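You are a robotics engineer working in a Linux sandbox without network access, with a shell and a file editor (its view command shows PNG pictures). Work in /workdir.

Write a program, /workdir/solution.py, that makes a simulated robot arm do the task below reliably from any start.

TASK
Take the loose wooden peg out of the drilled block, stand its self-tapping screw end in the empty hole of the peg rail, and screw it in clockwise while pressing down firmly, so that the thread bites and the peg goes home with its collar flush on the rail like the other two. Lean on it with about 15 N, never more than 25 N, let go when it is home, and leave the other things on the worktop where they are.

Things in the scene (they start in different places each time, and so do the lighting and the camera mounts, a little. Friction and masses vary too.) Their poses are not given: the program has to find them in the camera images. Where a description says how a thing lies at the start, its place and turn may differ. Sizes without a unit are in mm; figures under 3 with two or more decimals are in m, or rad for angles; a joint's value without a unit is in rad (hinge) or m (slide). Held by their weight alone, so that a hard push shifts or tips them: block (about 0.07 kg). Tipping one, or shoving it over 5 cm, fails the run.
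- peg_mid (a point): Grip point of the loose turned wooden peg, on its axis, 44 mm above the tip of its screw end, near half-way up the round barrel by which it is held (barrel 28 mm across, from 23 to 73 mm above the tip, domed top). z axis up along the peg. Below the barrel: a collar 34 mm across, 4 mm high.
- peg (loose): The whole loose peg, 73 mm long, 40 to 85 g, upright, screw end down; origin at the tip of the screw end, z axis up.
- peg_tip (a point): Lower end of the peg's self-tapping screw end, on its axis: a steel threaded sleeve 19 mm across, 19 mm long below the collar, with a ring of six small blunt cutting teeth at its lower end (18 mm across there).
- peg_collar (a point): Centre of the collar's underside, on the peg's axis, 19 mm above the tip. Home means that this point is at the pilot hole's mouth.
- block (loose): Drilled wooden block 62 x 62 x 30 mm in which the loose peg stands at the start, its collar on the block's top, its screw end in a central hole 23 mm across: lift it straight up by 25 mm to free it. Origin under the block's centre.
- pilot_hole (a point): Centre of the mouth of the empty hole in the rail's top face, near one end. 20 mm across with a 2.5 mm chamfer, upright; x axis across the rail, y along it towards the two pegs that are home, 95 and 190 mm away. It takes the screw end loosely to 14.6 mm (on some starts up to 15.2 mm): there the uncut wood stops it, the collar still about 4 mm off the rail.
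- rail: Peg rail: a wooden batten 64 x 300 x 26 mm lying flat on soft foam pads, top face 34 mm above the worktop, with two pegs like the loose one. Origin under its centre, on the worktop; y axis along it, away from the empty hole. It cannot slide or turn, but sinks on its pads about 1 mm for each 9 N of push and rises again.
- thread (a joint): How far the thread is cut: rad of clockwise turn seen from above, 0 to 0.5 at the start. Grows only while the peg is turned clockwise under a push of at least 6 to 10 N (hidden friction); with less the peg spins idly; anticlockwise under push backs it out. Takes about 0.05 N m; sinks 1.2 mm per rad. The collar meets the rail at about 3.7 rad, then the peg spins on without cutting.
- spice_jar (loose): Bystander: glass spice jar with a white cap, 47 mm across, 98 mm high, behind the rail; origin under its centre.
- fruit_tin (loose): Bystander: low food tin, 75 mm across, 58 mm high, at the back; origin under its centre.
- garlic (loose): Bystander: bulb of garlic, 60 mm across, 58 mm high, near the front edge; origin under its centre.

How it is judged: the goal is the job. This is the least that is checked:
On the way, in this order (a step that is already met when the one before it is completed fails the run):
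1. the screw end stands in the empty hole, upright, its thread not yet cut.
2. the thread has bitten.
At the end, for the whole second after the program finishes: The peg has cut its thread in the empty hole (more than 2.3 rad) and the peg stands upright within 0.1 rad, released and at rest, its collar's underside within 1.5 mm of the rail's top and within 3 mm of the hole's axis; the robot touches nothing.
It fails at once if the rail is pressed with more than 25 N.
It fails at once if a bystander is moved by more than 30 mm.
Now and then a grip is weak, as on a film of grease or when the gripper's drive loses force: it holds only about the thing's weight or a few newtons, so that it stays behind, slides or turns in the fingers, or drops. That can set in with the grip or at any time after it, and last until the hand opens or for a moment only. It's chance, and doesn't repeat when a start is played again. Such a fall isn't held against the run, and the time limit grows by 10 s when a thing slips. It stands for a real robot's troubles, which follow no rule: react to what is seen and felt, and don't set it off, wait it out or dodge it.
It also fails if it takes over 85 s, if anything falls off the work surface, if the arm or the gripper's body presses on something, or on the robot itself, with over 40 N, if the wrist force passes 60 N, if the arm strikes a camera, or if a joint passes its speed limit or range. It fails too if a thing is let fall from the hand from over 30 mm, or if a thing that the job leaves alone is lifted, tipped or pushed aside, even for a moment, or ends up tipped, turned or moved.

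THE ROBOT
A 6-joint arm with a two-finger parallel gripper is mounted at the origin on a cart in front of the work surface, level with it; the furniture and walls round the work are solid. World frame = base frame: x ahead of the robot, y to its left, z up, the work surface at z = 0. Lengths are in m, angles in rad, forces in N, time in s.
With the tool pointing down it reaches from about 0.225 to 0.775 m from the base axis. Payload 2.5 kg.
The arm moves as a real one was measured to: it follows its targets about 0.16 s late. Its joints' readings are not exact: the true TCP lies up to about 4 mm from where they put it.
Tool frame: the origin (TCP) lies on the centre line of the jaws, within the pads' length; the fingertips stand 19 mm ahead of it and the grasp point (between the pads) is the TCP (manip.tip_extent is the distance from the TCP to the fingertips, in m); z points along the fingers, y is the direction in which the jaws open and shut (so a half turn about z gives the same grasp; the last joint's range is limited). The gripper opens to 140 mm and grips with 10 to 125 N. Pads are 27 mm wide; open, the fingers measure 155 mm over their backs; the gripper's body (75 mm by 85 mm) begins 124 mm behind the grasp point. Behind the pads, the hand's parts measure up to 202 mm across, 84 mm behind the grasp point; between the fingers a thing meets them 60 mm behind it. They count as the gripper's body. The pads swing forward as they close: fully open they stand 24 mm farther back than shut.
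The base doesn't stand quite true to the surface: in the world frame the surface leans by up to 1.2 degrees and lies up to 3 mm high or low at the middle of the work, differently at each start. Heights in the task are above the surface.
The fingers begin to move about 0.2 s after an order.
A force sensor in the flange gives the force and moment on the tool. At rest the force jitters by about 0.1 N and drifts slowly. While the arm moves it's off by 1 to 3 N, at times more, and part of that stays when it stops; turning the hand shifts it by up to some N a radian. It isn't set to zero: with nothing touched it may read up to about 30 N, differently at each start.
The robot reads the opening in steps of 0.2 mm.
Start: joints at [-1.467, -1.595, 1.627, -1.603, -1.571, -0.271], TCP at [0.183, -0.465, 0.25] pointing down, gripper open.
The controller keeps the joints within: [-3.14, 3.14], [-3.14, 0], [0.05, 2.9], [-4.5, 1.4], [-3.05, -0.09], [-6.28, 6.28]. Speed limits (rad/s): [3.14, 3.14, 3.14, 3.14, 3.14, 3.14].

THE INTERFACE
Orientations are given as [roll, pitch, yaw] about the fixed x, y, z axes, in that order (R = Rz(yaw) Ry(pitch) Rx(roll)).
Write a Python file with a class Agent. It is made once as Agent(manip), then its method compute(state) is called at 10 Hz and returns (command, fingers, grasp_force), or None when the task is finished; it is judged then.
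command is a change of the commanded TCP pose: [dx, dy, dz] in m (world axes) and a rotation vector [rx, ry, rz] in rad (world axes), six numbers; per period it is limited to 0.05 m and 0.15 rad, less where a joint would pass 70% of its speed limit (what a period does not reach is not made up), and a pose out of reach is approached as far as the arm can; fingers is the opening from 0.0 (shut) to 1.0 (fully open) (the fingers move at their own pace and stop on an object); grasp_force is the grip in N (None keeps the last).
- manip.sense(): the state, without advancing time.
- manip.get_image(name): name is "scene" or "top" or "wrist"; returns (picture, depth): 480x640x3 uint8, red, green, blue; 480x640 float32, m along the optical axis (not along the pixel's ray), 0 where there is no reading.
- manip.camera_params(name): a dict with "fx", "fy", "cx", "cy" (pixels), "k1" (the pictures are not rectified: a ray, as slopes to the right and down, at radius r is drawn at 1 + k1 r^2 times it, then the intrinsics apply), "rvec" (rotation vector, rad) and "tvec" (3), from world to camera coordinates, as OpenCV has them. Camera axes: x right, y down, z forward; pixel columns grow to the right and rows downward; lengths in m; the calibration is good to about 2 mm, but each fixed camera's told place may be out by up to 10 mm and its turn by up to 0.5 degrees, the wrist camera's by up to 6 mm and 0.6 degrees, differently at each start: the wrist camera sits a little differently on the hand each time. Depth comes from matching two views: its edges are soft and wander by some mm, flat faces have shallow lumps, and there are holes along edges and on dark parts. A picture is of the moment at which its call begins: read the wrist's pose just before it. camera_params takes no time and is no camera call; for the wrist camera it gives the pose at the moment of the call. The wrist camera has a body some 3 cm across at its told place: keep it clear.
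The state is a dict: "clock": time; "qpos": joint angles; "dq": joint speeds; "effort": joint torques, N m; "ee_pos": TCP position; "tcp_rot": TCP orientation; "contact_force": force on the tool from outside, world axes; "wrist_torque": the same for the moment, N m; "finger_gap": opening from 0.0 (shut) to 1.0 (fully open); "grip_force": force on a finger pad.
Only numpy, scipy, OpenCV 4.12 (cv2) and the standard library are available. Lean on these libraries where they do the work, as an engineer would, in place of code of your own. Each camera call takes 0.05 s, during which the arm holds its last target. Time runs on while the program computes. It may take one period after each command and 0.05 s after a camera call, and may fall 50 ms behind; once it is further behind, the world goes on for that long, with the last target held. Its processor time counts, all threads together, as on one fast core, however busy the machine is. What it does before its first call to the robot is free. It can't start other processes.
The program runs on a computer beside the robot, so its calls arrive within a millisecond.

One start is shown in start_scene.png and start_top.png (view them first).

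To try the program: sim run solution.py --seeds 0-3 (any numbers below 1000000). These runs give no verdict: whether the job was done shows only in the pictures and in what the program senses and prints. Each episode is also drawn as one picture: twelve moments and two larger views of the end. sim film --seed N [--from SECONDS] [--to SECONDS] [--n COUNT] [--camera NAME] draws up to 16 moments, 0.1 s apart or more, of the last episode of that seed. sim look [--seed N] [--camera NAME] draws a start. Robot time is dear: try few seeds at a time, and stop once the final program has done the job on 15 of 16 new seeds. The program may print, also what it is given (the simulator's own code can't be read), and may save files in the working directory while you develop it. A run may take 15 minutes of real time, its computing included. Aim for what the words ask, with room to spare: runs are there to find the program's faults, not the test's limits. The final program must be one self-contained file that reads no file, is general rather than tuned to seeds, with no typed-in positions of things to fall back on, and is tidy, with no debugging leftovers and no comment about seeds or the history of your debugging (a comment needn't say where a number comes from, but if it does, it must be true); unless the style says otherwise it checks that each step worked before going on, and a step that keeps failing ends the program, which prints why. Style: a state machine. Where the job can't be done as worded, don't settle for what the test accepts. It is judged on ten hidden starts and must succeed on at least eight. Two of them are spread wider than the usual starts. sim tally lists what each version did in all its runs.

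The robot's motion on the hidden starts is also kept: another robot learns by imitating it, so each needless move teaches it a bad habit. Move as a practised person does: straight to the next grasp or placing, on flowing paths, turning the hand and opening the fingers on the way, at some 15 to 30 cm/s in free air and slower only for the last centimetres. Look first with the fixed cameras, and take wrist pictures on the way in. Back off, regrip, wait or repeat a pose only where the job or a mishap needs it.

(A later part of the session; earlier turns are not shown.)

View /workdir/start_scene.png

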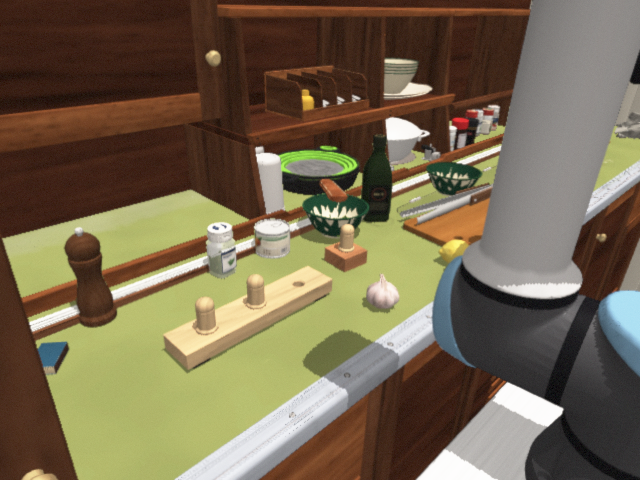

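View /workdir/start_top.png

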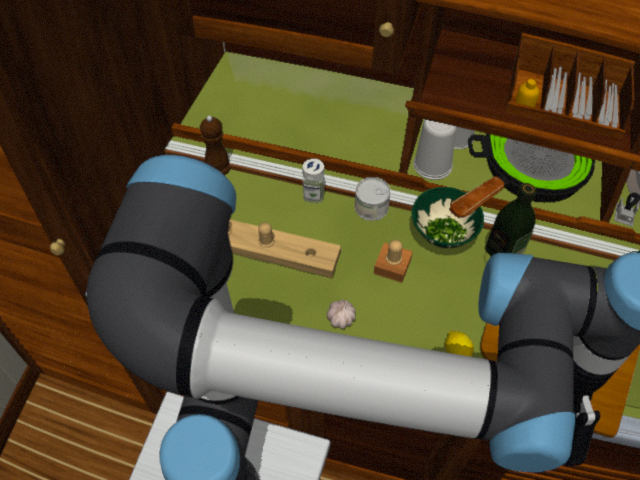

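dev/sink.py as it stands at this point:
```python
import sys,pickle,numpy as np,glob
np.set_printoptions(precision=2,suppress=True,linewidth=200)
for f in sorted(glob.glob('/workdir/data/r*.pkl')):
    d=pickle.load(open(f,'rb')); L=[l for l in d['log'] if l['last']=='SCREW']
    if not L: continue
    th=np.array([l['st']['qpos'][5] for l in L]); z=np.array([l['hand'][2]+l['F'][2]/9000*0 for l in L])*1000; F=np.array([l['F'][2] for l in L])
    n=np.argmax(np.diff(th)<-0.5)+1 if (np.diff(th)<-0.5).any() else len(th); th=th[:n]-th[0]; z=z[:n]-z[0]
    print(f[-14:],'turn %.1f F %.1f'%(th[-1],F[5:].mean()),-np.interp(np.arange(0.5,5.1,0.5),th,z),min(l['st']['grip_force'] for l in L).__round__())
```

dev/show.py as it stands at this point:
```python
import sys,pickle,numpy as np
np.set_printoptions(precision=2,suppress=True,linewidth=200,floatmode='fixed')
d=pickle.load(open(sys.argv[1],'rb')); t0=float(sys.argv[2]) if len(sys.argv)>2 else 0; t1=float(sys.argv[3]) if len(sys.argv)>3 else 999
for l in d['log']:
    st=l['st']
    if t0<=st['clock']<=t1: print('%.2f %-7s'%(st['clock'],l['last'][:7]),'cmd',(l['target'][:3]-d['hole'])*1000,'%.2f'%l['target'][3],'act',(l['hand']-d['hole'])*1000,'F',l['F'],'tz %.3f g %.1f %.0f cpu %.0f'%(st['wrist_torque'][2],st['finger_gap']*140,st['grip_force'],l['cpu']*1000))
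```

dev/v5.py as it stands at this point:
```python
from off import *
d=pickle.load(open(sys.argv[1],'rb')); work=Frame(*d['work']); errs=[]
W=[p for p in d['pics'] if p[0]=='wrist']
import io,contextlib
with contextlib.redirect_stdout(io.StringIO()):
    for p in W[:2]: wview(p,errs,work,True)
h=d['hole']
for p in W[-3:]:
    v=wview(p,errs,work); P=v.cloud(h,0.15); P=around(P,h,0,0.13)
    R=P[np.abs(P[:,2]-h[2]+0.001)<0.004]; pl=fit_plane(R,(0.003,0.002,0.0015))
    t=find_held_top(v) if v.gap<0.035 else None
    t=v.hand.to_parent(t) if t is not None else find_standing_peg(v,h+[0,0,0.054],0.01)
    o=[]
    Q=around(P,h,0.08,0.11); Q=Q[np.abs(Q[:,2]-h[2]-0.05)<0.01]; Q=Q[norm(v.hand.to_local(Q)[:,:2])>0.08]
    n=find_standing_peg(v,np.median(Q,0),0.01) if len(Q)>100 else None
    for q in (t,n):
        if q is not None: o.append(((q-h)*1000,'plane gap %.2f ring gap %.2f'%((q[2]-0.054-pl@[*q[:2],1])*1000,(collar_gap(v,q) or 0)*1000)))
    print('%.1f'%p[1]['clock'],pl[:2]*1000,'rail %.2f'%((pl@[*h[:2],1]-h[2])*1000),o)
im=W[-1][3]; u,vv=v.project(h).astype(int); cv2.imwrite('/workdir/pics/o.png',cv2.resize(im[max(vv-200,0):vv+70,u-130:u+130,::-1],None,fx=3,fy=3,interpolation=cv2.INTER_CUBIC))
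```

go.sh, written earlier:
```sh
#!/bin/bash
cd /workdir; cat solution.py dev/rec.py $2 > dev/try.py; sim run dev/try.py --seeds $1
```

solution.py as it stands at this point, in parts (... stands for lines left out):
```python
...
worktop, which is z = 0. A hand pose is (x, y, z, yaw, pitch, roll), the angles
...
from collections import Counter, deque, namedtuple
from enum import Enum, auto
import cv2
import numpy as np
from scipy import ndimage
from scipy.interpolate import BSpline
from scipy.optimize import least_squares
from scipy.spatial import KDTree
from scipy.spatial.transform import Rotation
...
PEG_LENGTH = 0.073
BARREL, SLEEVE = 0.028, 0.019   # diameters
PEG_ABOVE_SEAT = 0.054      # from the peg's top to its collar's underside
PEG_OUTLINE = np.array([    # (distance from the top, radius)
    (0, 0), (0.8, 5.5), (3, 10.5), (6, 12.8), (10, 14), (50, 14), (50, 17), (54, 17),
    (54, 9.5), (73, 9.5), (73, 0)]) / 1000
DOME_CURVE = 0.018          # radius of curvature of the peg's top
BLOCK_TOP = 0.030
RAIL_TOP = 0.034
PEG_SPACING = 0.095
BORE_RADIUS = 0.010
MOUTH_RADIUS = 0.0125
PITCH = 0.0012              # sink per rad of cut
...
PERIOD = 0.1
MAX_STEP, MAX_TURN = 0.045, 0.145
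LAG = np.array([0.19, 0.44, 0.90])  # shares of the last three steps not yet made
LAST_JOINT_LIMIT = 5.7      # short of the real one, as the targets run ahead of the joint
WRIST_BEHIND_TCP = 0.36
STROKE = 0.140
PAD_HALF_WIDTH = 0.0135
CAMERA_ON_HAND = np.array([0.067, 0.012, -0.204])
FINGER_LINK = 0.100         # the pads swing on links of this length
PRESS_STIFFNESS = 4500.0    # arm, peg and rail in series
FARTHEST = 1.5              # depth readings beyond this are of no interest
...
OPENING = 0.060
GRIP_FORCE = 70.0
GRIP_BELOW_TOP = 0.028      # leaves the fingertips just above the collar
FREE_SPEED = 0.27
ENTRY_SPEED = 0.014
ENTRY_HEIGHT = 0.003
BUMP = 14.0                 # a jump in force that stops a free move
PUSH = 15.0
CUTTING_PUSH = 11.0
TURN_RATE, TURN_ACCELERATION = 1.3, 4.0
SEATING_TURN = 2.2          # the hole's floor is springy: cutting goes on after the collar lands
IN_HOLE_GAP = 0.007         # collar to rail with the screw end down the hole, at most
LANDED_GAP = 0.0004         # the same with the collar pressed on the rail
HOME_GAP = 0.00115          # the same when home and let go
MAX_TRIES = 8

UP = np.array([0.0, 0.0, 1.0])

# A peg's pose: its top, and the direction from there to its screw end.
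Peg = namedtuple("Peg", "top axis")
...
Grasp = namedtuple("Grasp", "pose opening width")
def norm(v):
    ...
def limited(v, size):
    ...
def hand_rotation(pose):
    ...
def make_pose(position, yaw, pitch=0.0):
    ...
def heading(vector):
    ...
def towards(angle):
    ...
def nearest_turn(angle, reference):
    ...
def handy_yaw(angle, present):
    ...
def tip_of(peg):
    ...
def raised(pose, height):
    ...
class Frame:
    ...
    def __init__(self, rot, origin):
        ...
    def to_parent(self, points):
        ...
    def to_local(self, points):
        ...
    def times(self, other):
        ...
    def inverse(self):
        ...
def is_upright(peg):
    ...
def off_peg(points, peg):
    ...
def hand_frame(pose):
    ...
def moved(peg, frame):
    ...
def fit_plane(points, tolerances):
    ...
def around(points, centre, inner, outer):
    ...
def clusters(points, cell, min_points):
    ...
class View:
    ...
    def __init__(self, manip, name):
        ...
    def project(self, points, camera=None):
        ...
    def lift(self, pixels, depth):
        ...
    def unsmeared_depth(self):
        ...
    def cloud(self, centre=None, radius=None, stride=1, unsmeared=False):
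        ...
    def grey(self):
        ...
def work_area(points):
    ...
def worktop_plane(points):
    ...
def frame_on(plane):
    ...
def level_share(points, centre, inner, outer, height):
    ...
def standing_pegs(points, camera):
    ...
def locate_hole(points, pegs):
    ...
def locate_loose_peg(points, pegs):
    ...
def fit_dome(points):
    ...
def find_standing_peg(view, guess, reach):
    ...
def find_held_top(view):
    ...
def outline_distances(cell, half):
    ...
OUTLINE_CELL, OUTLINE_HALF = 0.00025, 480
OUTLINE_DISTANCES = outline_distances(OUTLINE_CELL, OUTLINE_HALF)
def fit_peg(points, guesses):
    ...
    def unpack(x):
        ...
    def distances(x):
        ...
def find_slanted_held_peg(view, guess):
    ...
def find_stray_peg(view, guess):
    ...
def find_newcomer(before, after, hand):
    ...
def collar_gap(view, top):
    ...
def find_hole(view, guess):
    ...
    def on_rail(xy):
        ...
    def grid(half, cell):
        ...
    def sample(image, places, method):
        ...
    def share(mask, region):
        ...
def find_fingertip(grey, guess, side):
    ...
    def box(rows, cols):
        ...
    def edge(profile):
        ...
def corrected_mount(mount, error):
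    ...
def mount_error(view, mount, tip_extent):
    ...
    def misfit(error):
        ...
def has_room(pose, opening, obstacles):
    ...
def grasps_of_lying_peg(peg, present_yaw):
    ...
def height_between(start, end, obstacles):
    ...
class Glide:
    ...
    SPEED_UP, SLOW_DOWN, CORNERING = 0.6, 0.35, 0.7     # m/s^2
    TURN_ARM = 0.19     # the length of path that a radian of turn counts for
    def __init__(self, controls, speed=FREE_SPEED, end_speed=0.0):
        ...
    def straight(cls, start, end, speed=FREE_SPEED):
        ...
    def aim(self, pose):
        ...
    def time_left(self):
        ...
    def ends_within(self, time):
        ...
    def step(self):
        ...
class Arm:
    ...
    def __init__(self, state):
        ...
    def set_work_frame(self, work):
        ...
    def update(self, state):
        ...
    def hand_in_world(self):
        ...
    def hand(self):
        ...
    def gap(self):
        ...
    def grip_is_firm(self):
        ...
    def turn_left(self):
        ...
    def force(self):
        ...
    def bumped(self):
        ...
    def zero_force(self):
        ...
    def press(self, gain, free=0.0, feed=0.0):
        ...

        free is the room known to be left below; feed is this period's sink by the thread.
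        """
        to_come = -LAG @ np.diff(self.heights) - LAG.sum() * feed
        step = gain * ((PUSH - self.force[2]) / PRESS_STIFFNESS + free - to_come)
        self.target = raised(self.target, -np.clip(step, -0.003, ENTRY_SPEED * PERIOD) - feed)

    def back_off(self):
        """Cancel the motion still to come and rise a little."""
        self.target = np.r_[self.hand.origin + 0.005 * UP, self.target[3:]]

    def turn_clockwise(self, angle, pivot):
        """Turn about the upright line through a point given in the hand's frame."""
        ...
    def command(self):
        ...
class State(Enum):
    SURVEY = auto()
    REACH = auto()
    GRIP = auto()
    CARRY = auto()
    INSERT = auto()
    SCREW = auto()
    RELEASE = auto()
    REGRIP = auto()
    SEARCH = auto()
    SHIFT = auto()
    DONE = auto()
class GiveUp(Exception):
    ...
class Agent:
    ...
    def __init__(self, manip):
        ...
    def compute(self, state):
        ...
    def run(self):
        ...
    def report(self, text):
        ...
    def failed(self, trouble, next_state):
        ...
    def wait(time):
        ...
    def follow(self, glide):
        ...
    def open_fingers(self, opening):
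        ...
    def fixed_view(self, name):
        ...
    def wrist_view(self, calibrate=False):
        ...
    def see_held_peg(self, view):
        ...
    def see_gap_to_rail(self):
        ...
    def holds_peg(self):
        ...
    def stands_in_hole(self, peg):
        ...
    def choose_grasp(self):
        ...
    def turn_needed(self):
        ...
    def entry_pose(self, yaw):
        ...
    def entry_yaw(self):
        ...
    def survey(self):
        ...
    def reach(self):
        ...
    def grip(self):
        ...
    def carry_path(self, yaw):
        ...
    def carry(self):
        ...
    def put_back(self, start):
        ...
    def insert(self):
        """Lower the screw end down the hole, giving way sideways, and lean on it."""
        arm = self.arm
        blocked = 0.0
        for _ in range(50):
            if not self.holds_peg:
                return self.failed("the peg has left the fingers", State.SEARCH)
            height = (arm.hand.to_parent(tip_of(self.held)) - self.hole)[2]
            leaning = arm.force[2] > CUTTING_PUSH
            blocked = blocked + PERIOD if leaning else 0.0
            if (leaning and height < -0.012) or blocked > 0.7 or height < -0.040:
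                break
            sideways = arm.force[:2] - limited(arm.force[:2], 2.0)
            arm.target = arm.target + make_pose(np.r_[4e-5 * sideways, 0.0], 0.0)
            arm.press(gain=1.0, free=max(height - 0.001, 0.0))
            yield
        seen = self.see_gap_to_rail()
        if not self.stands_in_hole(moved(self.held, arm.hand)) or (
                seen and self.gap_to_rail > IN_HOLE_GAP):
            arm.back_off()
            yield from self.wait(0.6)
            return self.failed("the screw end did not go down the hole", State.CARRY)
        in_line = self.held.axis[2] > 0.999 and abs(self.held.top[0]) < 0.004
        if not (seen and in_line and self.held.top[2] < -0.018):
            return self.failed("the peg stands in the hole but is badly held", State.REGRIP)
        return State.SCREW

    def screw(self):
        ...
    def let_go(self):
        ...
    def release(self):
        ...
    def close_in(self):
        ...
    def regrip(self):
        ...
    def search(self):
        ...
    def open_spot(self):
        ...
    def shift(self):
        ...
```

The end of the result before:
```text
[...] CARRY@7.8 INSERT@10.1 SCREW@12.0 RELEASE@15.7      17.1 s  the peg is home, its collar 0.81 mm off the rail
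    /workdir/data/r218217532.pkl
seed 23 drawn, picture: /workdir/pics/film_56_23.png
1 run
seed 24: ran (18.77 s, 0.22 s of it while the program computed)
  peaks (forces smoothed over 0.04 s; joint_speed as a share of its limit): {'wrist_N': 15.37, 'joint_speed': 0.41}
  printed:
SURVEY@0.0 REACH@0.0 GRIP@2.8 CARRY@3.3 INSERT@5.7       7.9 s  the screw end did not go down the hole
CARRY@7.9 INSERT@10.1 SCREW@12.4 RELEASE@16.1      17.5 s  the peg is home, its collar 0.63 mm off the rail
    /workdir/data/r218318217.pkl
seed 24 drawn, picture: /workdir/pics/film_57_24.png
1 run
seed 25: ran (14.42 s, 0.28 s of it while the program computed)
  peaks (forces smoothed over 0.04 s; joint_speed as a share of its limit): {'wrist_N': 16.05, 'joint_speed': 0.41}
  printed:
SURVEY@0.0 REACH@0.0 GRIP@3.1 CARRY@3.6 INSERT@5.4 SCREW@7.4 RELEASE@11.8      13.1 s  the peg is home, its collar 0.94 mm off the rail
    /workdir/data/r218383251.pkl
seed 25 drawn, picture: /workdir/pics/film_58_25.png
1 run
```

```bash
cd /workdir/dev; python3 sink.py; python3 show.py ../data/r218217532.pkl 5.7 8.2 | cut -c1-140;  python3 show.py ../data/r218383251.pkl 7.2 12 | awk 'NR%3==0'| cut -c1-140; python3 show.py ../data/r218140445.pkl 29 42 | grep -E "SCREW|RELE"| awk 'NR%3==0'| cut -c1-140; python3 v5.py ../data/r217983343.pkl;  python3 v5.py ../data/r218140445.pkl
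```

```text
r217983343.pkl turn 4.6 F 15.2 [1.28 1.89 2.45 2.93 3.41 3.33 3.43 3.48 3.54 3.52] 69
r218019482.pkl turn 4.2 F 14.0 [0.87 1.38 2.07 4.1  4.45 4.75 4.92 4.95 4.99 4.99] 68
r218119277.pkl turn 5.5 F 15.4 [0.88 1.28 1.71 2.1  2.37 2.37 2.81 2.85 3.22 3.18] 69
r218140445.pkl turn 5.2 F 15.4 [0.92 1.35 1.61 1.9  1.93 2.25 2.66 2.85 2.91 2.91] 69
r218217532.pkl turn 4.2 F 15.1 [0.96 1.53 2.14 2.75 2.95 3.22 3.23 3.16 3.11 3.11] 69
r218318217.pkl turn 4.2 F 14.9 [1.17 1.84 2.51 2.96 3.16 3.34 3.3  3.35 3.32 3.32] 69
r218383251.pkl turn 4.7 F 14.5 [2.97 3.76 4.43 5.11 5.66 5.85 5.92 5.85 5.94 5.92] 2
5.70 INSERT  cmd [ 2.40 -0.43 45.24] 1.14 act [ 2.26 -0.46 50.72] F [-0.50  0.28 -0.49] tz 0.084 g 25.5 68 cpu 0
5.80 INSERT  cmd [ 2.40 -0.43 43.84] 1.14 act [ 2.31 -0.43 47.92] F [-0.31 -0.28 -0.17] tz 0.081 g 25.5 68 cpu 0
5.90 INSERT  cmd [ 2.40 -0.43 42.50] 1.14 act [ 2.35 -0.43 46.12] F [-0.08  0.23  0.16] tz 0.075 g 25.5 68 cpu 1
6.00 INSERT  cmd [ 2.40 -0.43 41.53] 1.14 act [ 2.38 -0.43 44.61] F [-0.28 -0.22  1.23] tz 0.082 g 25.5 68 cpu 1
6.10 INSERT  cmd [ 2.39 -0.43 41.08] 1.14 act [ 2.46 -0.44 43.38] F [-2.26 -0.26  5.21] tz 0.087 g 25.5 68 cpu 0
6.20 INSERT  cmd [ 2.27 -0.43 40.23] 1.14 act [ 2.27 -0.39 42.34] F [-4.96  0.19  6.30] tz 0.089 g 25.5 69 cpu 0
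6.30 INSERT  cmd [ 2.15 -0.42 39.49] 1.14 act [ 2.05 -0.35 41.42] F [-5.07  0.37  6.49] tz 0.065 g 25.5 69 cpu 0
6.40 INSERT  cmd [ 2.00 -0.41 39.62] 1.14 act [ 2.08 -0.36 40.82] F [-5.68  0.42 10.53] tz 0.060 g 25.5 69 cpu 1
6.50 INSERT  cmd [ 1.81 -0.39 39.63] 1.14 act [ 2.07 -0.37 40.32] F [-6.68  0.68 13.36] tz 0.075 g 25.5 69 cpu 0
6.60 INSERT  cmd [ 1.64 -0.39 39.48] 1.14 act [ 2.03 -0.37 40.19] F [-6.32  0.21 13.99] tz 0.088 g 25.5 69 cpu 0
6.70 INSERT  cmd [ 1.51 -0.38 39.39] 1.14 act [ 1.96 -0.37 40.18] F [-5.32  0.40 14.14] tz 0.083 g 25.5 69 cpu 0
6.80 INSERT  cmd [ 1.38 -0.37 39.33] 1.14 act [ 1.90 -0.38 40.15] F [-5.13  0.20 14.09] tz 0.081 g 25.5 69 cpu 0
6.90 INSERT  cmd [ 1.29 -0.37 39.24] 1.14 act [ 1.83 -0.38 40.10] F [-4.32  0.19 14.05] tz 0.078 g 25.5 69 cpu 0
7.00 INSERT  cmd [ 1.21 -0.37 39.13] 1.14 act [ 1.79 -0.38 40.07] F [-4.03  0.02 13.95] tz 0.087 g 25.5 69 cpu 0
7.10 INSERT  cmd [ 1.14 -0.36 39.14] 1.14 act [ 1.74 -0.39 40.03] F [-3.69  0.04 14.34] tz 0.096 g 25.5 69 cpu 1
7.20 INSERT  cmd [ 1.69 -0.40 44.97] 1.14 act [ 1.69 -0.40 39.97] F [-3.38  0.13 13.90] tz 0.097 g 25.5 69 cpu 64
7.35 INSERT  cmd [ 1.69 -0.40 44.97] 1.14 act [ 1.60 -0.38 40.37] F [-2.24 -0.68  9.67] tz 0.131 g 25.5 69 cpu 0
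7.45 INSERT  cmd [ 1.69 -0.40 44.97] 1.14 act [ 1.45 -0.29 42.61] F [-1.02 -0.10 -1.73] tz 0.109 g 25.5 68 cpu 1
7.55 INSERT  cmd [ 1.69 -0.40 44.97] 1.14 act [ 1.57 -0.36 44.14] F [-0.19 -0.65 -0.27] tz 0.092 g 25.5 68 cpu 0
7.65 INSERT  cmd [ 1.69 -0.40 44.97] 1.14 act [ 1.67 -0.40 44.73] F [ 0.45 -0.51 -0.37] tz 0.075 g 25.5 68 cpu 0
7.75 INSERT  cmd [ 1.69 -0.40 44.97] 1.14 act [ 1.69 -0.40 44.89] F [ 0.34 -0.34 -0.29] tz 0.097 g 25.5 68 cpu 0
7.85 CARRY   cmd [ 1.69 -0.40 47.98] 1.14 act [ 1.67 -0.39 44.92] F [-0.11 -0.61 -0.25] tz 0.077 g 25.5 68 cpu 6
7.95 CARRY   cmd [ 1.69 -0.40 56.97] 1.14 act [ 1.59 -0.37 45.16] F [ 0.21 -0.02 -0.60] tz 0.087 g 25.5 68 cpu 0
8.05 CARRY   cmd [ 1.69 -0.40 71.60] 1.14 act [ 1.53 -0.37 47.36] F [ 0.48 -0.32 -1.74] tz 0.088 g 25.5 68 cpu 2
8.15 CARRY   cmd [ 1.39 -1.07 85.22] 1.14 act [ 1.53 -0.37 53.83] F [ 0.11 -0.62 -0.66] tz 0.084 g 25.5 68 cpu 38
7.53 SCREW   cmd [ 0.07  0.48 26.05] 0.95 act [ 0.20  0.30 27.01] F [-4.96  0.46 13.80] tz -0.037 g 25.7 69 cpu 0
7.83 SCREW   cmd [ 0.17  0.39 24.13] 0.71 act [ 0.32  0.37 26.08] F [-0.83 -0.45  4.79] tz -0.029 g 29.3 2 cpu 3
8.12 SCREW   cmd [ 0.21  0.34 23.48] 0.59 act [ 0.55  0.24 24.73] F [-1.98  0.44 11.90] tz 0.009 g 29.3 6 cpu 0
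8.43 SCREW   cmd [ 0.29  0.14 22.85] 0.21 act [ 0.70  0.10 24.12] F [-2.83  0.23 14.17] tz 0.013 g 29.3 7 cpu 2
8.72 SCREW   cmd [ 0.30 -0.08 22.24] -0.18 act [ 0.85 -0.19 23.55] F [-2.65  0.86 14.82] tz 0.048 g 29.3 7 cpu 2
9.03 SCREW   cmd [ 0.22 -0.29 21.66] -0.57 act [ 0.88 -0.49 23.00] F [-2.88 -0.31 14.32] tz 0.076 g 29.3 7 cpu 1
9.32 SCREW   cmd [ 0.06 -0.45 21.10] -0.96 act [ 0.79 -0.75 22.48] F [-2.53 -0.90 14.36] tz 0.084 g 29.3 7 cpu 0
9.62 SCREW   cmd [-0.14 -0.54 20.69] -1.35 act [ 0.59 -0.99 21.96] F [-3.40 -0.56 15.45] tz 0.095 g 29.3 8 cpu 0
9.93 SCREW   cmd [-0.36 -0.54 20.54] -1.74 act [ 0.39 -0.99 21.55] F [-4.09 -1.58 15.53] tz 0.101 g 29.3 8 cpu 0
10.22 SCREW   cmd [-0.58 -0.45 20.43] -2.13 act [ 0.15 -0.94 21.38] F [-4.43 -0.56 14.42] tz 0.143 g 29.3 7 cpu 67
10.57 SCREW   cmd [-0.78 -0.27 20.46] -2.52 act [-0.15 -0.73 21.25] F [-5.36 -0.61 14.97] tz 0.122 g 29.3 7 cpu 0
10.88 SCREW   cmd [-0.89 -0.03 20.64] -2.91 act [-0.36 -0.51 21.28] F [-5.41  0.02 16.12] tz 0.098 g 29.3 7 cpu 0
11.18 SCREW   cmd [-0.90  0.24 20.48] -3.30 act [-0.50 -0.25 21.33] F [-4.30  0.26 14.70] tz 0.075 g 29.3 7 cpu 0
11.47 SCREW   cmd [-0.80  0.49 20.53] -3.69 act [-0.52  0.03 21.24] F [-5.00  0.14 15.44] tz 0.046 g 29.3 8 cpu 0
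11.78 RELEASE cmd [-0.75  0.57 23.97] -3.83 act [-0.45  0.28 21.29] F [-5.35  1.56 14.97] tz 0.035 g 29.3 7 cpu 0
29.77 SCREW   cmd [ 1.02  1.19 25.81] -0.90 act [ 1.44  0.93 27.11] F [-1.90  0.64 13.82] tz 0.100 g 25.7 69 cpu 0
30.07 SCREW   cmd [ 1.27  1.32 25.39] -1.29 act [ 1.72  1.16 26.66] F [-2.91  1.44 15.26] tz 0.199 g 25.7 69 cpu 0
30.37 SCREW   cmd [ 1.54  1.34 25.06] -1.68 act [ 1.94  1.31 26.26] F [-3.23  1.56 15.86] tz 0.237 g 25.7 70 cpu 0
30.67 SCREW   cmd [ 1.80  1.26 24.96] -2.07 act [ 2.18  1.32 25.98] F [-2.49  0.51 16.85] tz 0.201 g 25.7 70 cpu 0
30.97 SCREW   cmd [ 2.01  1.08 24.70] -2.46 act [ 2.42  1.24 25.78] F [-3.23  0.68 16.58] tz 0.191 g 25.7 69 cpu 0
31.27 SCREW   cmd [ 2.13  0.84 24.44] -2.85 act [ 2.64  1.07 25.57] F [-3.83  0.34 16.48] tz 0.131 g 25.7 69 cpu 0
31.57 SCREW   cmd [ 2.16  0.57 24.58] -3.24 act [ 2.77  0.82 25.41] F [-3.01  0.70 15.40] tz 0.053 g 25.7 69 cpu 1
31.92 SCREW   cmd [ 2.07  0.29 24.22] -3.63 act [ 2.80  0.54 25.36] F [-3.36  0.09 16.19] tz -0.042 g 25.7 69 cpu 0
32.22 SCREW   cmd [ 1.89  0.06 23.83] -4.02 act [ 2.72  0.26 25.10] F [-3.69  1.02 15.15] tz -0.113 g 25.7 69 cpu 0
32.52 SCREW   cmd [ 1.63 -0.08 23.79] -4.41 act [ 2.51  0.02 24.74] F [-3.86 -0.01 15.12] tz -0.156 g 25.7 70 cpu 0
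32.87 SCREW   cmd [ 1.34 -0.11 23.47] -4.80 act [ 2.24 -0.08 24.63] F [-3.82  0.83 15.70] tz -0.214 g 25.7 69 cpu 0
33.17 SCREW   cmd [ 1.06 -0.03 23.64] -5.19 act [ 1.99 -0.10 24.38] F [-3.58  1.43 17.05] tz -0.199 g 25.7 69 cpu 2
33.52 SCREW   cmd [ 0.86  0.13 23.63] -5.58 act [ 1.70  0.02 24.45] F [-3.76  1.54 16.11] tz -0.165 g 25.7 69 cpu 0
33.82 SCREW   cmd [ 0.74  0.35 23.50] -5.97 act [ 1.53  0.20 24.47] F [-3.19  3.12 14.44] tz -0.122 g 25.7 69 cpu 0
39.17 SCREW   cmd [ 2.24  1.23 24.43] -1.71 act [ 2.34  1.22 25.67] F [-4.11  0.70 11.22] tz 0.153 g 25.7 69 cpu 36
39.52 SCREW   cmd [ 2.35  1.20 23.77] -2.04 act [ 2.46  1.32 24.95] F [-5.76  2.19 13.54] tz 0.229 g 25.7 69 cpu 0
39.82 SCREW   cmd [ 2.46  1.11 24.08] -2.43 act [ 2.63  1.31 24.62] F [-5.49  1.71 15.76] tz 0.189 g 25.7 69 cpu 0
40.17 SCREW   cmd [ 2.57  0.91 23.98] -2.82 act [ 2.81  1.15 24.76] F [-6.67  0.42 13.99] tz 0.119 g 25.7 69 cpu 1
40.47 SCREW   cmd [ 2.60  0.68 24.05] -3.21 act [ 2.92  0.96 24.74] F [-5.93  0.71 15.40] tz 0.064 g 25.7 69 cpu 1
40.77 SCREW   cmd [ 2.54  0.45 24.04] -3.60 act [ 2.92  0.71 24.74] F [-5.90  0.72 14.81] tz -0.010 g 25.7 69 cpu 0
41.07 SCREW   cmd [ 2.39  0.26 24.13] -3.99 act [ 2.84  0.47 24.77] F [-5.95  1.97 15.86] tz -0.089 g 25.7 69 cpu 0
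41.37 SCREW   cmd [ 2.25  0.17 24.17] -4.27 act [ 2.66  0.28 24.80] F [-6.81  1.69 15.11] tz -0.165 g 25.7 69 cpu 0
41.67 RELEASE cmd [ 2.25  0.17 27.32] -4.27 act [ 2.40  0.23 26.35] F [-4.19  0.52  5.18] tz -0.231 g 25.7 69 cpu 0
9.2 [ 0.69 -1.98] rail -1.01 [(array([ 0.11, -0.29, 56.13]), 'plane gap 3.14 ring gap 3.11'), (array([ 7.5 , 94.26, 52.89]), 'plane gap 0.09 ring gap 0.11')]
11.6 [9.85 9.56] rail -1.31 [(array([ 0.04, -0.31, 52.75]), 'plane gap 0.07 ring gap 0.13')]
13.5 [ 2.39 -4.54] rail 0.21 [(array([-0.34, -0.54, 55.3 ]), 'plane gap 1.09 ring gap 1.08'), (array([ 7.6 , 94.05, 53.99]), 'plane gap 0.19 ring gap 0.20')]
39.2 [-8.5  -3.31] rail -0.99 [(array([ 2.63,  0.84, 53.41]), 'plane gap 0.43 ring gap 0.43')]
39.9 [-9.11 -0.41] rail -1.47 [(array([ 2.57,  0.56, 52.43]), 'plane gap -0.08 ring gap -0.07')]
41.8 [-0.16 -1.52] rail 0.20 [(array([ 1.6 ,  1.27, 55.26]), 'plane gap 1.06 ring gap 1.08'), (array([33.76, 90.41, 54.04]), 'plane gap -0.02 ring gap -0.03')]
```

```bash
cd /workdir; python3 - <<'E'
s=open('solution.py').read()
def sub(a,b):
    global s
    assert s.count(a)==1,(a,s.count(a)); s=s.replace(a,b)
sub('''            sideways = arm.force[:2] - limited(arm.force[:2], 2.0)
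            arm.target = arm.target + make_pose(np.r_[4e-5 * sideways, 0.0], 0.0)
''','''            if height < 0.0:
                arm.give_way_sideways()
''')
sub("blocked > 0.7","blocked > 1.2")
sub('''    def back_off(self):''','''    def give_way_sideways(self):
        force = self.force[:2] - limited(self.force[:2], 1.0)
        self.target = self.target + make_pose(np.r_[SIDEWAYS_GIVE * force, 0.0], 0.0)

    def back_off(self):''')
sub("PUSH = 15.0\n","SIDEWAYS_GIVE = 5e-5        # m per N in each period\nPUSH = 15.0\n")
sub("HOME_GAP = 0.00115","HOME_GAP = 0.00125")
open('solution.py','w').write(s)
E
cd dev; rm ../data/r*.pkl; f(){ ./go.sh $1 $2 | awk '/^ +[0-9.]+ s  [A-Z]+$/{printf "%s@%s ",$3,$1;next}{print}'; }; f 20-21; (echo OFF=0.0025; cat paim.py) > _p.py; f 23 dev/_p.py; python3 sink.py
```

```bash
cd /workdir; sed -n '1,75p' solution.py; sed -n '/^class State/,$p' solution.py
```

```text
seed 20: ran (15.7 s, 0.1 s of it while the program computed)
  peaks (forces smoothed over 0.04 s; joint_speed as a share of its limit): {'wrist_N': 16.45, 'joint_speed': 0.41}
  printed:
SURVEY@0.0 REACH@0.0 GRIP@2.8 CARRY@3.3 INSERT@5.7 SCREW@7.6 RELEASE@13.1      14.4 s  the peg is home, its collar 1.07 mm off the rail
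    /workdir/data/r218491130.pkl
seed 21: ran (21.17 s, 0.17 s of it while the program computed)
  peaks (forces smoothed over 0.04 s; joint_speed as a share of its limit): {'wrist_N': 18.4, 'joint_speed': 0.45}
  printed:
SURVEY@0.0 REACH@0.0 GRIP@3.0 CARRY@3.5 INSERT@5.5 SCREW@7.5 RELEASE@12.3      15.5 s  the collar is still 1.4 mm off the rail
GRIP@15.5 INSERT@16.0 SCREW@16.4 RELEASE@18.5      19.9 s  the peg is home, its collar 1.10 mm off the rail
    /workdir/data/r218494179.pkl
seed 20 drawn, picture: /workdir/pics/film_60_20.png
seed 21 drawn, picture: /workdir/pics/film_60_21.png
2 run
seed 23: ran (18.67 s, 0.12 s of it while the program computed)
  peaks (forces smoothed over 0.04 s; joint_speed as a share of its limit): {'wrist_N': 16.49, 'joint_speed': 0.41}
  printed:
SURVEY@0.0 REACH@0.0 GRIP@3.1 CARRY@3.6 INSERT@5.4       8.2 s  the screw end did not go down the hole
CARRY@8.2 INSERT@10.4 SCREW@12.3 RELEASE@16.0      17.4 s  the peg is home, its collar 0.85 mm off the rail
    /workdir/data/r218570985.pkl
seed 23 drawn, picture: /workdir/pics/film_61_23.png
1 run
r218491130.pkl turn 5.9 F 14.5 [0.92 1.36 3.52 4.12 4.61 4.66 5.22 5.49 5.52 5.62] 68
r218494179.pkl turn 5.6 F 15.3 [0.84 1.23 1.61 1.89 2.03 2.45 2.73 2.63 2.71 2.82] 69
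r218570985.pkl turn 4.2 F 15.1 [0.93 1.6  2.13 2.66 2.95 3.13 3.01 2.91 2.96 2.96] 69
```

```text
"""Take the loose peg out of its block and screw it home in the peg rail.

The fixed cameras give a first layout, and wrist pictures taken on the way refine
it. The states run SURVEY, REACH, GRIP, CARRY, INSERT, SCREW, RELEASE; REGRIP,
SEARCH and SHIFT deal with a peg that has slipped or dropped.

All geometry is in the work frame: the world frame levelled on the measured
worktop, which is z = 0. A hand pose is (x, y, z, yaw, pitch, roll), the angles
counted from the hand pointing straight down. Units are m, rad, N and s.
"""
from collections import Counter, deque, namedtuple
from enum import Enum, auto

import cv2
import numpy as np
from scipy import ndimage
from scipy.interpolate import BSpline
from scipy.optimize import least_squares
from scipy.spatial import KDTree
from scipy.spatial.transform import Rotation

# The parts.
PEG_LENGTH = 0.073
BARREL, SLEEVE = 0.028, 0.019   # diameters
PEG_ABOVE_SEAT = 0.054      # from the peg's top to its collar's underside
PEG_OUTLINE = np.array([    # (distance from the top, radius)
    (0, 0), (0.8, 5.5), (3, 10.5), (6, 12.8), (10, 14), (50, 14), (50, 17), (54, 17),
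    (54, 9.5), (73, 9.5), (73, 0)]) / 1000
DOME_CURVE = 0.018          # radius of curvature of the peg's top
BLOCK_TOP = 0.030
RAIL_TOP = 0.034
PEG_SPACING = 0.095
BORE_RADIUS = 0.010
MOUTH_RADIUS = 0.0125
PITCH = 0.0012              # sink per rad of cut

# The robot.
PERIOD = 0.1
MAX_STEP, MAX_TURN = 0.045, 0.145
LAG = np.array([0.19, 0.44, 0.90])  # shares of the last three steps not yet made
LAST_JOINT_LIMIT = 5.7      # short of the real one, as the targets run ahead of the joint
WRIST_BEHIND_TCP = 0.36
STROKE = 0.140
PAD_HALF_WIDTH = 0.0135
CAMERA_ON_HAND = np.array([0.067, 0.012, -0.204])
FINGER_LINK = 0.100         # the pads swing on links of this length
PRESS_STIFFNESS = 4500.0    # arm, peg and rail in series
FARTHEST = 1.5              # depth readings beyond this are of no interest

# How the job is done.
OPENING = 0.060
GRIP_FORCE = 70.0
GRIP_BELOW_TOP = 0.028      # leaves the fingertips just above the collar
FREE_SPEED = 0.27
ENTRY_SPEED = 0.014
ENTRY_HEIGHT = 0.003
BUMP = 14.0                 # a jump in force that stops a free move
SIDEWAYS_GIVE = 5e-5        # m per N in each period
PUSH = 15.0
CUTTING_PUSH = 11.0
TURN_RATE, TURN_ACCELERATION = 1.3, 4.0
SEATING_TURN = 2.2          # the hole's floor is springy: cutting goes on after the collar lands
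IN_HOLE_GAP = 0.007         # collar to rail with the screw end down the hole, at most
LANDED_GAP = 0.0004         # the same with the collar pressed on the rail
HOME_GAP = 0.00125          # the same when home and let go
MAX_TRIES = 8

UP = np.array([0.0, 0.0, 1.0])

# A peg's pose: its top, and the direction from there to its screw end.
Peg = namedtuple("Peg", "top axis")
# A grasp: the hand's pose, the opening to come in with, and the width that is gripped.
Grasp = namedtuple("Grasp", "pose opening width")


class State(Enum):
    SURVEY = auto()
    REACH = auto()
    GRIP = auto()
    CARRY = auto()
    INSERT = auto()
    SCREW = auto()
    RELEASE = auto()
    REGRIP = auto()
    SEARCH = auto()
    SHIFT = auto()
    DONE = auto()


class GiveUp(Exception):
    """The job cannot go on; the message says why."""


class Agent:
    """Each state is a generator that yields once a period and returns the next state."""

    def __init__(self, manip):
        self.manip = manip
        self.arm = None
        self.first_views = {}       # what the fixed cameras saw at the start
        self.obstacles = None       # points of all that stands on the worktop but the peg
        self.floor = 0.0            # the worktop's height as the wrist camera sees it
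        self.mount_errors = []
        self.hole = None
        self.peg = None             # the peg where it last stood or lay free
        self.grasp = None
        self.held = None            # the peg in the hand's frame
        self.gap_to_rail = None
        self.trouble = "nothing"
        self.machine = self.run()

    def compute(self, state):
        self.arm = self.arm or Arm(state)
        self.arm.update(state)
        try:
            next(self.machine)
        except StopIteration:
            return None
        except GiveUp as reason:
            self.report(f"giving up: {reason}")
            return None
        return self.arm.command()

    def run(self):
        state, visits = State.SURVEY, Counter()
        while state is not State.DONE:
            visits[state] += 1
            if visits[state] > MAX_TRIES:
                raise GiveUp(f"{state.name} tried {MAX_TRIES} times; last trouble: {self.trouble}")
            self.report(state.name)
            state = yield from getattr(self, state.name.lower())()

    # Helpers.

    def report(self, text):
        print(f"{self.arm.state['clock']:5.1f} s  {text}")

    def failed(self, trouble, next_state):
        self.trouble = trouble
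        self.report(trouble)
        return next_state

    @staticmethod
    def wait(time):
        for _ in range(round(time / PERIOD)):
            yield

    def follow(self, glide):
        while not glide.ends_within(0.0):
            self.arm.target = glide.step()
            yield

    def open_fingers(self, opening):
        arm = self.arm
        arm.opening = opening
        for _ in range(15):
            yield
            if arm.gap > 0.75 * opening + 0.25 * self.grasp.width - 0.005:
                return
        raise GiveUp("the fingers do not open")

    def fixed_view(self, name):
        view = View(self.manip, name)
        view.camera = self.first_views[name].camera
        return view

    def wrist_view(self, calibrate=False):
        view = View(self.manip, "wrist")
        view.hand, view.gap = self.arm.hand, self.arm.gap
        mount = self.arm.hand_in_world.inverse().times(view.camera)
        error = mount_error(view, mount, self.manip.tip_extent) if calibrate else None
        if error is not None:
            self.mount_errors.append(error)
        if self.mount_errors:
            mount = corrected_mount(mount, np.median(self.mount_errors, axis=0))
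        view.camera = view.hand.times(mount)
        return view

    def see_held_peg(self, view):
        """Update how the peg sits in the hand; False if it is not there."""
        if self.held.axis[2] > 0.999:
            top = find_held_top(view)
            if top is None or abs(top[0] - self.held.top[0]) < 0.004:
                self.held = self.held if top is None else Peg(top, UP)
                return top is not None
        peg = find_slanted_held_peg(view, self.held)
        self.held = peg or self.held
        return peg is not None

    def see_gap_to_rail(self):
        """Update how far the held peg's collar is off the rail; False if not seen."""
        view = self.wrist_view()
        if not self.see_held_peg(view):
            return False
        self.gap_to_rail = collar_gap(view, view.hand.to_parent(self.held.top))
        return self.gap_to_rail is not None

    @property
    def holds_peg(self):
        return -0.007 < self.arm.gap - self.grasp.width < 0.003

    def stands_in_hole(self, peg):
        offset = tip_of(peg) - self.hole
        return norm(offset[:2]) < 0.005 and offset[2] < -0.008

    def choose_grasp(self):
        """How to take hold of the free peg."""
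        arm, peg = self.arm, self.peg
        if not is_upright(peg):
            for grasp in grasps_of_lying_peg(peg, arm.target[3]):
                if has_room(grasp.pose, grasp.opening, self.obstacles):
                    return grasp
            raise GiveUp("there is no room for the hand to pick up the dropped peg")
        if self.stands_in_hole(peg):
            yaw = arm.target[3] + max(0.0, self.turn_needed() - arm.turn_left)
        else:   # The camera leads the way to the hole, and the wrist is wound up for screwing.
            yaw = np.clip(heading(self.hole - peg.top) - 0.7, -0.3, 1.3)
        return Grasp(make_pose(peg.top - GRIP_BELOW_TOP * UP, yaw), OPENING, BARREL)

    def turn_needed(self):
        """The turn that will see the peg standing in the hole home, with some to spare."""
        gap = (self.peg.top - self.hole)[2] - PEG_ABOVE_SEAT
        return np.clip(gap / PITCH, 0.5, 3.5) + SEATING_TURN + 1.0

    def entry_pose(self, yaw):
        """The pose that holds the peg upright just above the hole."""
        pose = make_pose(np.zeros(3), yaw, np.arctan2(self.held.axis[0], self.held.axis[2]))
        pose[:3] = self.hole + ENTRY_HEIGHT * UP - hand_rotation(pose).apply(tip_of(self.held))
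        return pose

    def entry_yaw(self):
        """The present yaw, unless a slanted hold makes the hand lean: then one with room."""
        yaw = self.arm.target[3]
        if self.held.axis[2] > 0.95:
            return yaw
        for side in (-2.1, 2.1, -1.6, 1.6):     # back towards the base first, else sideways
            option = handy_yaw(heading(self.hole) + side, yaw)
            if has_room(raised(self.entry_pose(option), -0.01), BARREL, self.obstacles):
                return option
        raise GiveUp("there is no room for the hand to stand the peg up")

    # States.

    def survey(self):
        """Find the worktop, the loose peg and the hole with the fixed cameras."""
        self.first_views = {name: View(self.manip, name) for name in ("scene", "top")}
        planes, obstacles, top = [], [], None
        for view in self.first_views.values():
            near = work_area(view.cloud())
            planes.append(worktop_plane(near))
            level = frame_on(planes[-1]).inverse()
            view.camera = level.times(view.camera)
            near, points = level.to_parent(near), view.cloud(stride=2, unsmeared=True)
            obstacles.append(points[(points[:, 0] > 0.33) & (points[:, 2] > 0.02)])
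            pegs = standing_pegs(near, view.camera.origin)
            self.hole = locate_hole(near, pegs) if self.hole is None else self.hole
            top = locate_loose_peg(near, pegs) if top is None else top
        if top is None or self.hole is None:
            yield
            missing = "loose peg" if top is None else "rail"
            return self.failed(f"the fixed cameras do not find the {missing}", State.SURVEY)
        self.arm.set_work_frame(frame_on(np.mean(planes, axis=0)))
        self.obstacles = around(np.concatenate(obstacles), top, 0.03, 1.0)
        self.peg = Peg(top, -UP)
        return State.REACH

    def reach(self):
        """Swing down over the peg, correcting the aim with wrist pictures."""
        arm = self.arm
        self.grasp = self.choose_grasp()
        grasp, arm.opening = self.grasp.pose, self.grasp.opening
        upright = is_upright(self.peg)
        if not upright:
            glide = Glide([arm.target, raised(grasp, 0.14), raised(grasp, 0.06), grasp])
        elif norm(arm.target[:2] - grasp[:2]) < 0.1:
            glide = Glide([arm.target, raised(grasp, 0.10), raised(grasp, 0.02), grasp])
        else:
            glide = Glide([arm.target, raised(grasp, 0.12), grasp, grasp])
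        look_distances = [0.13, 0.03] if upright else []
        sightings = 0
        while not glide.ends_within(PERIOD):
            if look_distances and norm((arm.hand.origin - self.peg.top)[:2]) < look_distances[0]:
                top = find_standing_peg(self.wrist_view(calibrate=True), self.peg.top, 0.025)
                if top is not None:
                    self.peg, sightings = Peg(top, -UP), sightings + 1
                    glide.aim(make_pose(top - GRIP_BELOW_TOP * UP, grasp[3]))
                    look_distances.pop(0)
            pose = glide.step()
            if upright and not sightings and pose[2] < grasp[2] + 0.06:
                return self.failed("the wrist camera does not see the peg", State.SEARCH)
            if arm.bumped:
                arm.back_off()
                return self.failed("the hand met something on its way to the peg", State.SEARCH)
            arm.target = pose
            yield
        arm.target = glide.step()
        return State.GRIP

    def grip(self):
        """Close the fingers and check that they stop on the barrel."""
        arm = self.arm
        yield
        arm.opening = 0.0
        yield from self.wait(0.3)
        arm.zero_force()
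        for _ in range(6):
            yield
            if self.holds_peg and arm.grip_is_firm:
                break
        if not self.holds_peg:
            return self.failed("the fingers did not close on the peg", State.SEARCH)
        self.held = moved(self.peg, hand_frame(arm.target).inverse())
        if not arm.grip_is_firm:
            return self.failed("the grip is weak", State.REGRIP)
        if self.stands_in_hole(self.peg) and is_upright(self.peg):
            return State.INSERT
        return State.CARRY if self.held.axis[2] > 0.5 else State.SHIFT

    def carry_path(self, yaw):
        """Straight up, over whatever is in the way, and straight down to the hole."""
        start, entry = self.arm.target, self.entry_pose(yaw)
        lift, arrival = raised(start, 0.06), raised(entry, 0.035)
        slanted = self.held.axis[2] < 0.95
        if slanted:
            lowest = max(start[2], entry[2]) + 0.08
        else:
            lowest = height_between(start, entry, self.obstacles) + 0.03 + tip_of(self.held)[2]
        lift[2], arrival[2] = max(lift[2], lowest), max(arrival[2], lowest)
        controls = [start, raised(start, 0.005), lift, arrival, raised(entry, 0.004), entry]
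        if slanted:
            controls.insert(3, arrival)
        elif norm((entry - start)[:2]) < 0.08:
            # The peg hides the hole from straight above, so come in from behind.
            controls[3:3] = [arrival + make_pose(-0.06 * towards(yaw), 0.0)] * 2
        return Glide(controls, end_speed=ENTRY_SPEED)

    def carry(self):
        """Lift the peg and arch over to the hole, watching the hold and finding the hole."""
        arm = self.arm
        start, first_hold, yaw = arm.target, self.held, self.entry_yaw()
        glide = self.carry_path(yaw)
        final_ahead = hand_frame(self.entry_pose(yaw)).rot[:, 0]
        can_put_back = norm(hand_frame(start).to_parent(self.held.top) - self.peg.top) < 0.002
        came_along = hole_seen = was_weak = False
        while not glide.ends_within(PERIOD):
            if not self.holds_peg:
                return self.failed("the peg has left the fingers", State.SEARCH)
            if arm.bumped:
                arm.back_off()
                yield from self.wait(0.6)
                return self.failed("the peg met something on its way", State.CARRY)
            risen = arm.hand.origin[2] - start[2]
            can_put_back = can_put_back and norm((arm.target - start)[:2]) < 0.008
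            tip = arm.hand.to_parent(tip_of(self.held))
            seek_hole = (not hole_seen and norm((tip - self.hole)[:2]) < 0.1
                         and (risen > 0.02 or glide.time > 1.0)
                         and arm.hand.rot[:, 0] @ final_ahead > 0.99)
            weak = not arm.grip_is_firm
            if seek_hole or weak or was_weak or (risen > 0.004 and not came_along):
                view = self.wrist_view()
                seen = self.see_held_peg(view)
                if can_put_back and norm(self.held.top - first_hold.top) > 0.003:
                    yield from self.put_back(start)
                    return self.failed("the peg slid in the fingers", State.REGRIP)
                came_along = came_along or (seen and risen > 0.004)
                hole = find_hole(view, self.hole) if seek_hole else None
                if hole is not None:
                    self.hole, hole_seen = hole, True
                if not can_put_back:
                    glide.aim(self.entry_pose(yaw))
            was_weak = weak
            pose = glide.step()
            if not hole_seen and glide.time_left < 0.25:
                return self.failed("the wrist camera does not see the hole", State.CARRY)
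            arm.target = pose
            yield
        arm.zero_force()
        return State.INSERT

    def put_back(self, start):
        """Stop a lift that has hardly begun, and lower the peg to where it came from."""
        arm = self.arm
        arm.target = np.r_[start[:2], arm.target[2], start[3:]]
        yield from self.wait(0.3)
        if self.holds_peg and self.see_held_peg(self.wrist_view()):
            lifted = (hand_frame(arm.target).to_parent(self.held.top) - self.peg.top)[2]
            if lifted > 0.004:
                end = raised(arm.target, 0.003 - lifted)
                yield from self.follow(Glide.straight(arm.target, end))
                yield from self.wait(0.2)
        self.held = moved(self.peg, arm.hand.inverse())

    def insert(self):
        """Lower the screw end down the hole, giving way sideways, and lean on it."""
        arm = self.arm
        blocked = 0.0
        for _ in range(50):
            if not self.holds_peg:
                return self.failed("the peg has left the fingers", State.SEARCH)
            height = (arm.hand.to_parent(tip_of(self.held)) - self.hole)[2]
            leaning = arm.force[2] > CUTTING_PUSH
            blocked = blocked + PERIOD if leaning else 0.0
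            if (leaning and height < -0.012) or blocked > 1.2 or height < -0.040:
                break
            if height < 0.0:
                arm.give_way_sideways()
            arm.press(gain=1.0, free=max(height - 0.001, 0.0))
            yield
        seen = self.see_gap_to_rail()
        if not self.stands_in_hole(moved(self.held, arm.hand)) or (
                seen and self.gap_to_rail > IN_HOLE_GAP):
            arm.back_off()
            yield from self.wait(0.6)
            return self.failed("the screw end did not go down the hole", State.CARRY)
        in_line = self.held.axis[2] > 0.999 and abs(self.held.top[0]) < 0.004
        if not (seen and in_line and self.held.top[2] < -0.018):
            return self.failed("the peg stands in the hole but is badly held", State.REGRIP)
        return State.SCREW

    def screw(self):
        """Turn under load until the collar has landed, and on until the thread is cut."""
        arm = self.arm
        to_land = max(self.gap_to_rail, 0.0) / PITCH
        landed = self.gap_to_rail < LANDED_GAP
        rate = unloaded = 0.0
        while to_land > -SEATING_TURN:
            if not landed and to_land < -0.3:
                gap_before = self.gap_to_rail
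                if not self.see_gap_to_rail():
                    return self.failed("the peg is not seen in the fingers", State.REGRIP)
                landed = self.gap_to_rail < LANDED_GAP
                if not landed and self.gap_to_rail > 0.7 * gap_before:
                    return self.failed("the peg does not sink as the hand turns", State.REGRIP)
                to_land = to_land if landed else self.gap_to_rail / PITCH
            loaded = arm.force[2] > CUTTING_PUSH
            unloaded = 0.0 if loaded else unloaded + PERIOD
            if unloaded > 2.0 or not self.holds_peg:
                return self.failed("the grip does not carry the push", State.REGRIP)
            if arm.turn_left < 0.0:
                return self.failed("the wrist is at the end of its turn", State.REGRIP)
            wanted = np.sqrt(2 * TURN_ACCELERATION * (to_land + SEATING_TURN)) if loaded else 0.0
            rate = min(TURN_RATE, rate + TURN_ACCELERATION * PERIOD,
                       max(wanted, rate - TURN_ACCELERATION * PERIOD))
            turn = rate * PERIOD
            arm.turn_clockwise(turn, pivot=[self.held.top[0], 0.0, 0.0])
            arm.press(gain=0.4, feed=PITCH * np.clip(to_land, 0.0, turn))
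            to_land -= turn if loaded else 0.0
            yield
        return State.RELEASE

    def let_go(self):
        """Take off the push and open; returns the wrist's view of the free peg, and its top."""
        arm = self.arm
        top = arm.hand.to_parent(self.held.top)
        if self.stands_in_hole(moved(self.held, arm.hand)):
            arm.target = raised(arm.target, np.clip(arm.force[2], 0.0, PUSH) / PRESS_STIFFNESS)
        yield from self.open_fingers(OPENING)
        view = self.wrist_view()
        return view, find_standing_peg(view, top, 0.01)

    def release(self):
        """Let go, check that the peg is home, and draw the hand clear."""
        arm = self.arm
        view, top = yield from self.let_go()
        gap = None if top is None else collar_gap(view, top)
        if gap is None:
            return self.failed("the peg is not seen after letting go", State.SEARCH)
        if gap > HOME_GAP:
            self.peg = Peg(top, -UP)
            yield from self.close_in()
            return self.failed(f"the collar is still {1000 * gap:.1f} mm off the rail", State.GRIP)
        yield from self.follow(Glide.straight(arm.target, raised(arm.target, 0.07)))
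        yield from self.wait(0.2)
        self.report(f"the peg is home, its collar {1000 * gap:.2f} mm off the rail")
        return State.DONE

    def close_in(self):
        """Bring the open fingers, already about the standing peg, to a fresh grasp."""
        self.grasp = self.choose_grasp()
        yield from self.follow(Glide.straight(self.arm.target, self.grasp.pose))

    def regrip(self):
        """Let go of the peg where it stands, and take it afresh."""
        arm = self.arm
        self.peg = moved(self.held, arm.hand)
        if not is_upright(self.peg):
            return State.SEARCH
        _, top = yield from self.let_go()
        if top is None:
            self.peg = Peg(self.peg.top, -UP)
            yield from self.close_in()
            top = find_standing_peg(self.wrist_view(), self.peg.top, 0.01)
        if top is None:
            return self.failed("the peg is not seen after letting go", State.SEARCH)
        self.peg = Peg(top, -UP)
        yield from self.close_in()
        return State.GRIP

    def search(self):
        """Find a lost peg: as something new to a fixed camera, then from above."""
        arm = self.arm
        yield from self.open_fingers(self.grasp.opening)
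        lookout = make_pose(np.r_[arm.target[:2], max(arm.target[2], 0.16)], arm.target[3])
        yield from self.follow(Glide([arm.target, np.r_[lookout[:3], arm.target[3:]], lookout]))
        arm.opening = OPENING
        place = None
        for _ in range(15):     # until it has stopped rolling
            earlier, place = place, None
            for name, before in self.first_views.items():
                if place is None:
                    place = find_newcomer(before, self.fixed_view(name), arm.hand.origin)
            if place is None:
                place = self.peg.top + 0.02 * self.peg.axis
            if earlier is not None and norm(place - earlier) < 0.004:
                break
            yield from self.wait(0.2)
        lookout[:2] = (place - 0.06 * towards(lookout[3]))[:2]
        if not has_room(lookout, OPENING, self.obstacles):
            raise GiveUp("the dropped peg has come to rest where the hand cannot go")
        yield from self.follow(Glide.straight(arm.target, lookout))
        yield from self.wait(0.2)
        peg, floor, neighbours = find_stray_peg(self.wrist_view(calibrate=True), place)
        if peg is None:
            return self.failed("the lost peg is not found", State.SEARCH)
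        self.peg, self.floor = peg, floor
        self.obstacles = np.r_[around(self.obstacles, place, 0.07, np.inf), neighbours]
        return State.REACH

    def open_spot(self):
        """A nearby pose for the lying peg in which a leaning hand has room to take it."""
        offsets = np.mgrid[-0.24:0.25:0.02, -0.24:0.25:0.02].reshape(2, -1).T
        spots = self.peg.top[:2] + offsets
        room = KDTree(self.obstacles[::4, :2]).query(spots, k=3)[0][:, -1]
        merit = np.minimum(room, 0.08) - 0.1 * norm(offsets)
        merit[(spots[:, 0] < 0.42) | (norm(spots) > 0.62)] = -np.inf
        for spot in spots[np.argsort(-merit)[:30]]:
            axes = [towards(heading(spot) + side) for side in (np.pi / 2, -np.pi / 2)]
            for axis in sorted(axes, key=lambda option: -option @ self.peg.axis):
                peg = Peg(np.r_[spot, self.floor + 0.017] - PEG_LENGTH / 2 * axis, axis)
                grasp = next(grasps_of_lying_peg(peg, 0.0))
                if has_room(raised(grasp.pose, -0.012), grasp.opening + 0.03, self.obstacles):
                    return peg
        raise GiveUp("there is no open spot on the worktop for the dropped peg")

    def shift(self):
        """Lay a peg that could only be taken from straight above on open worktop."""
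        arm, laid = self.arm, self.open_spot()
        start = arm.target
        yaw = start[3] + heading(laid.axis) - heading(self.peg.axis)
        end = make_pose(np.zeros(3), handy_yaw(yaw, start[3]))
        hanging = moved(self.held, hand_frame(end))
        underside = hanging.top[2] + np.min(
            PEG_OUTLINE @ [hanging.axis[2], -norm(hanging.axis[:2])])
        end[:2] = (laid.top - hanging.top)[:2]
        end[2] = max(self.floor + 0.002 - underside, self.floor + 0.024)
        glide = Glide([start, start, raised(start, 0.14), raised(end, 0.14), end, end])
        while not glide.ends_within(0.0):
            if not self.holds_peg:
                return self.failed("the peg has left the fingers", State.SEARCH)
            if arm.bumped:
                arm.back_off()
                break
            arm.target = glide.step()
            yield
        yield from self.wait(0.2)
        self.peg = laid
        return State.SEARCH
```

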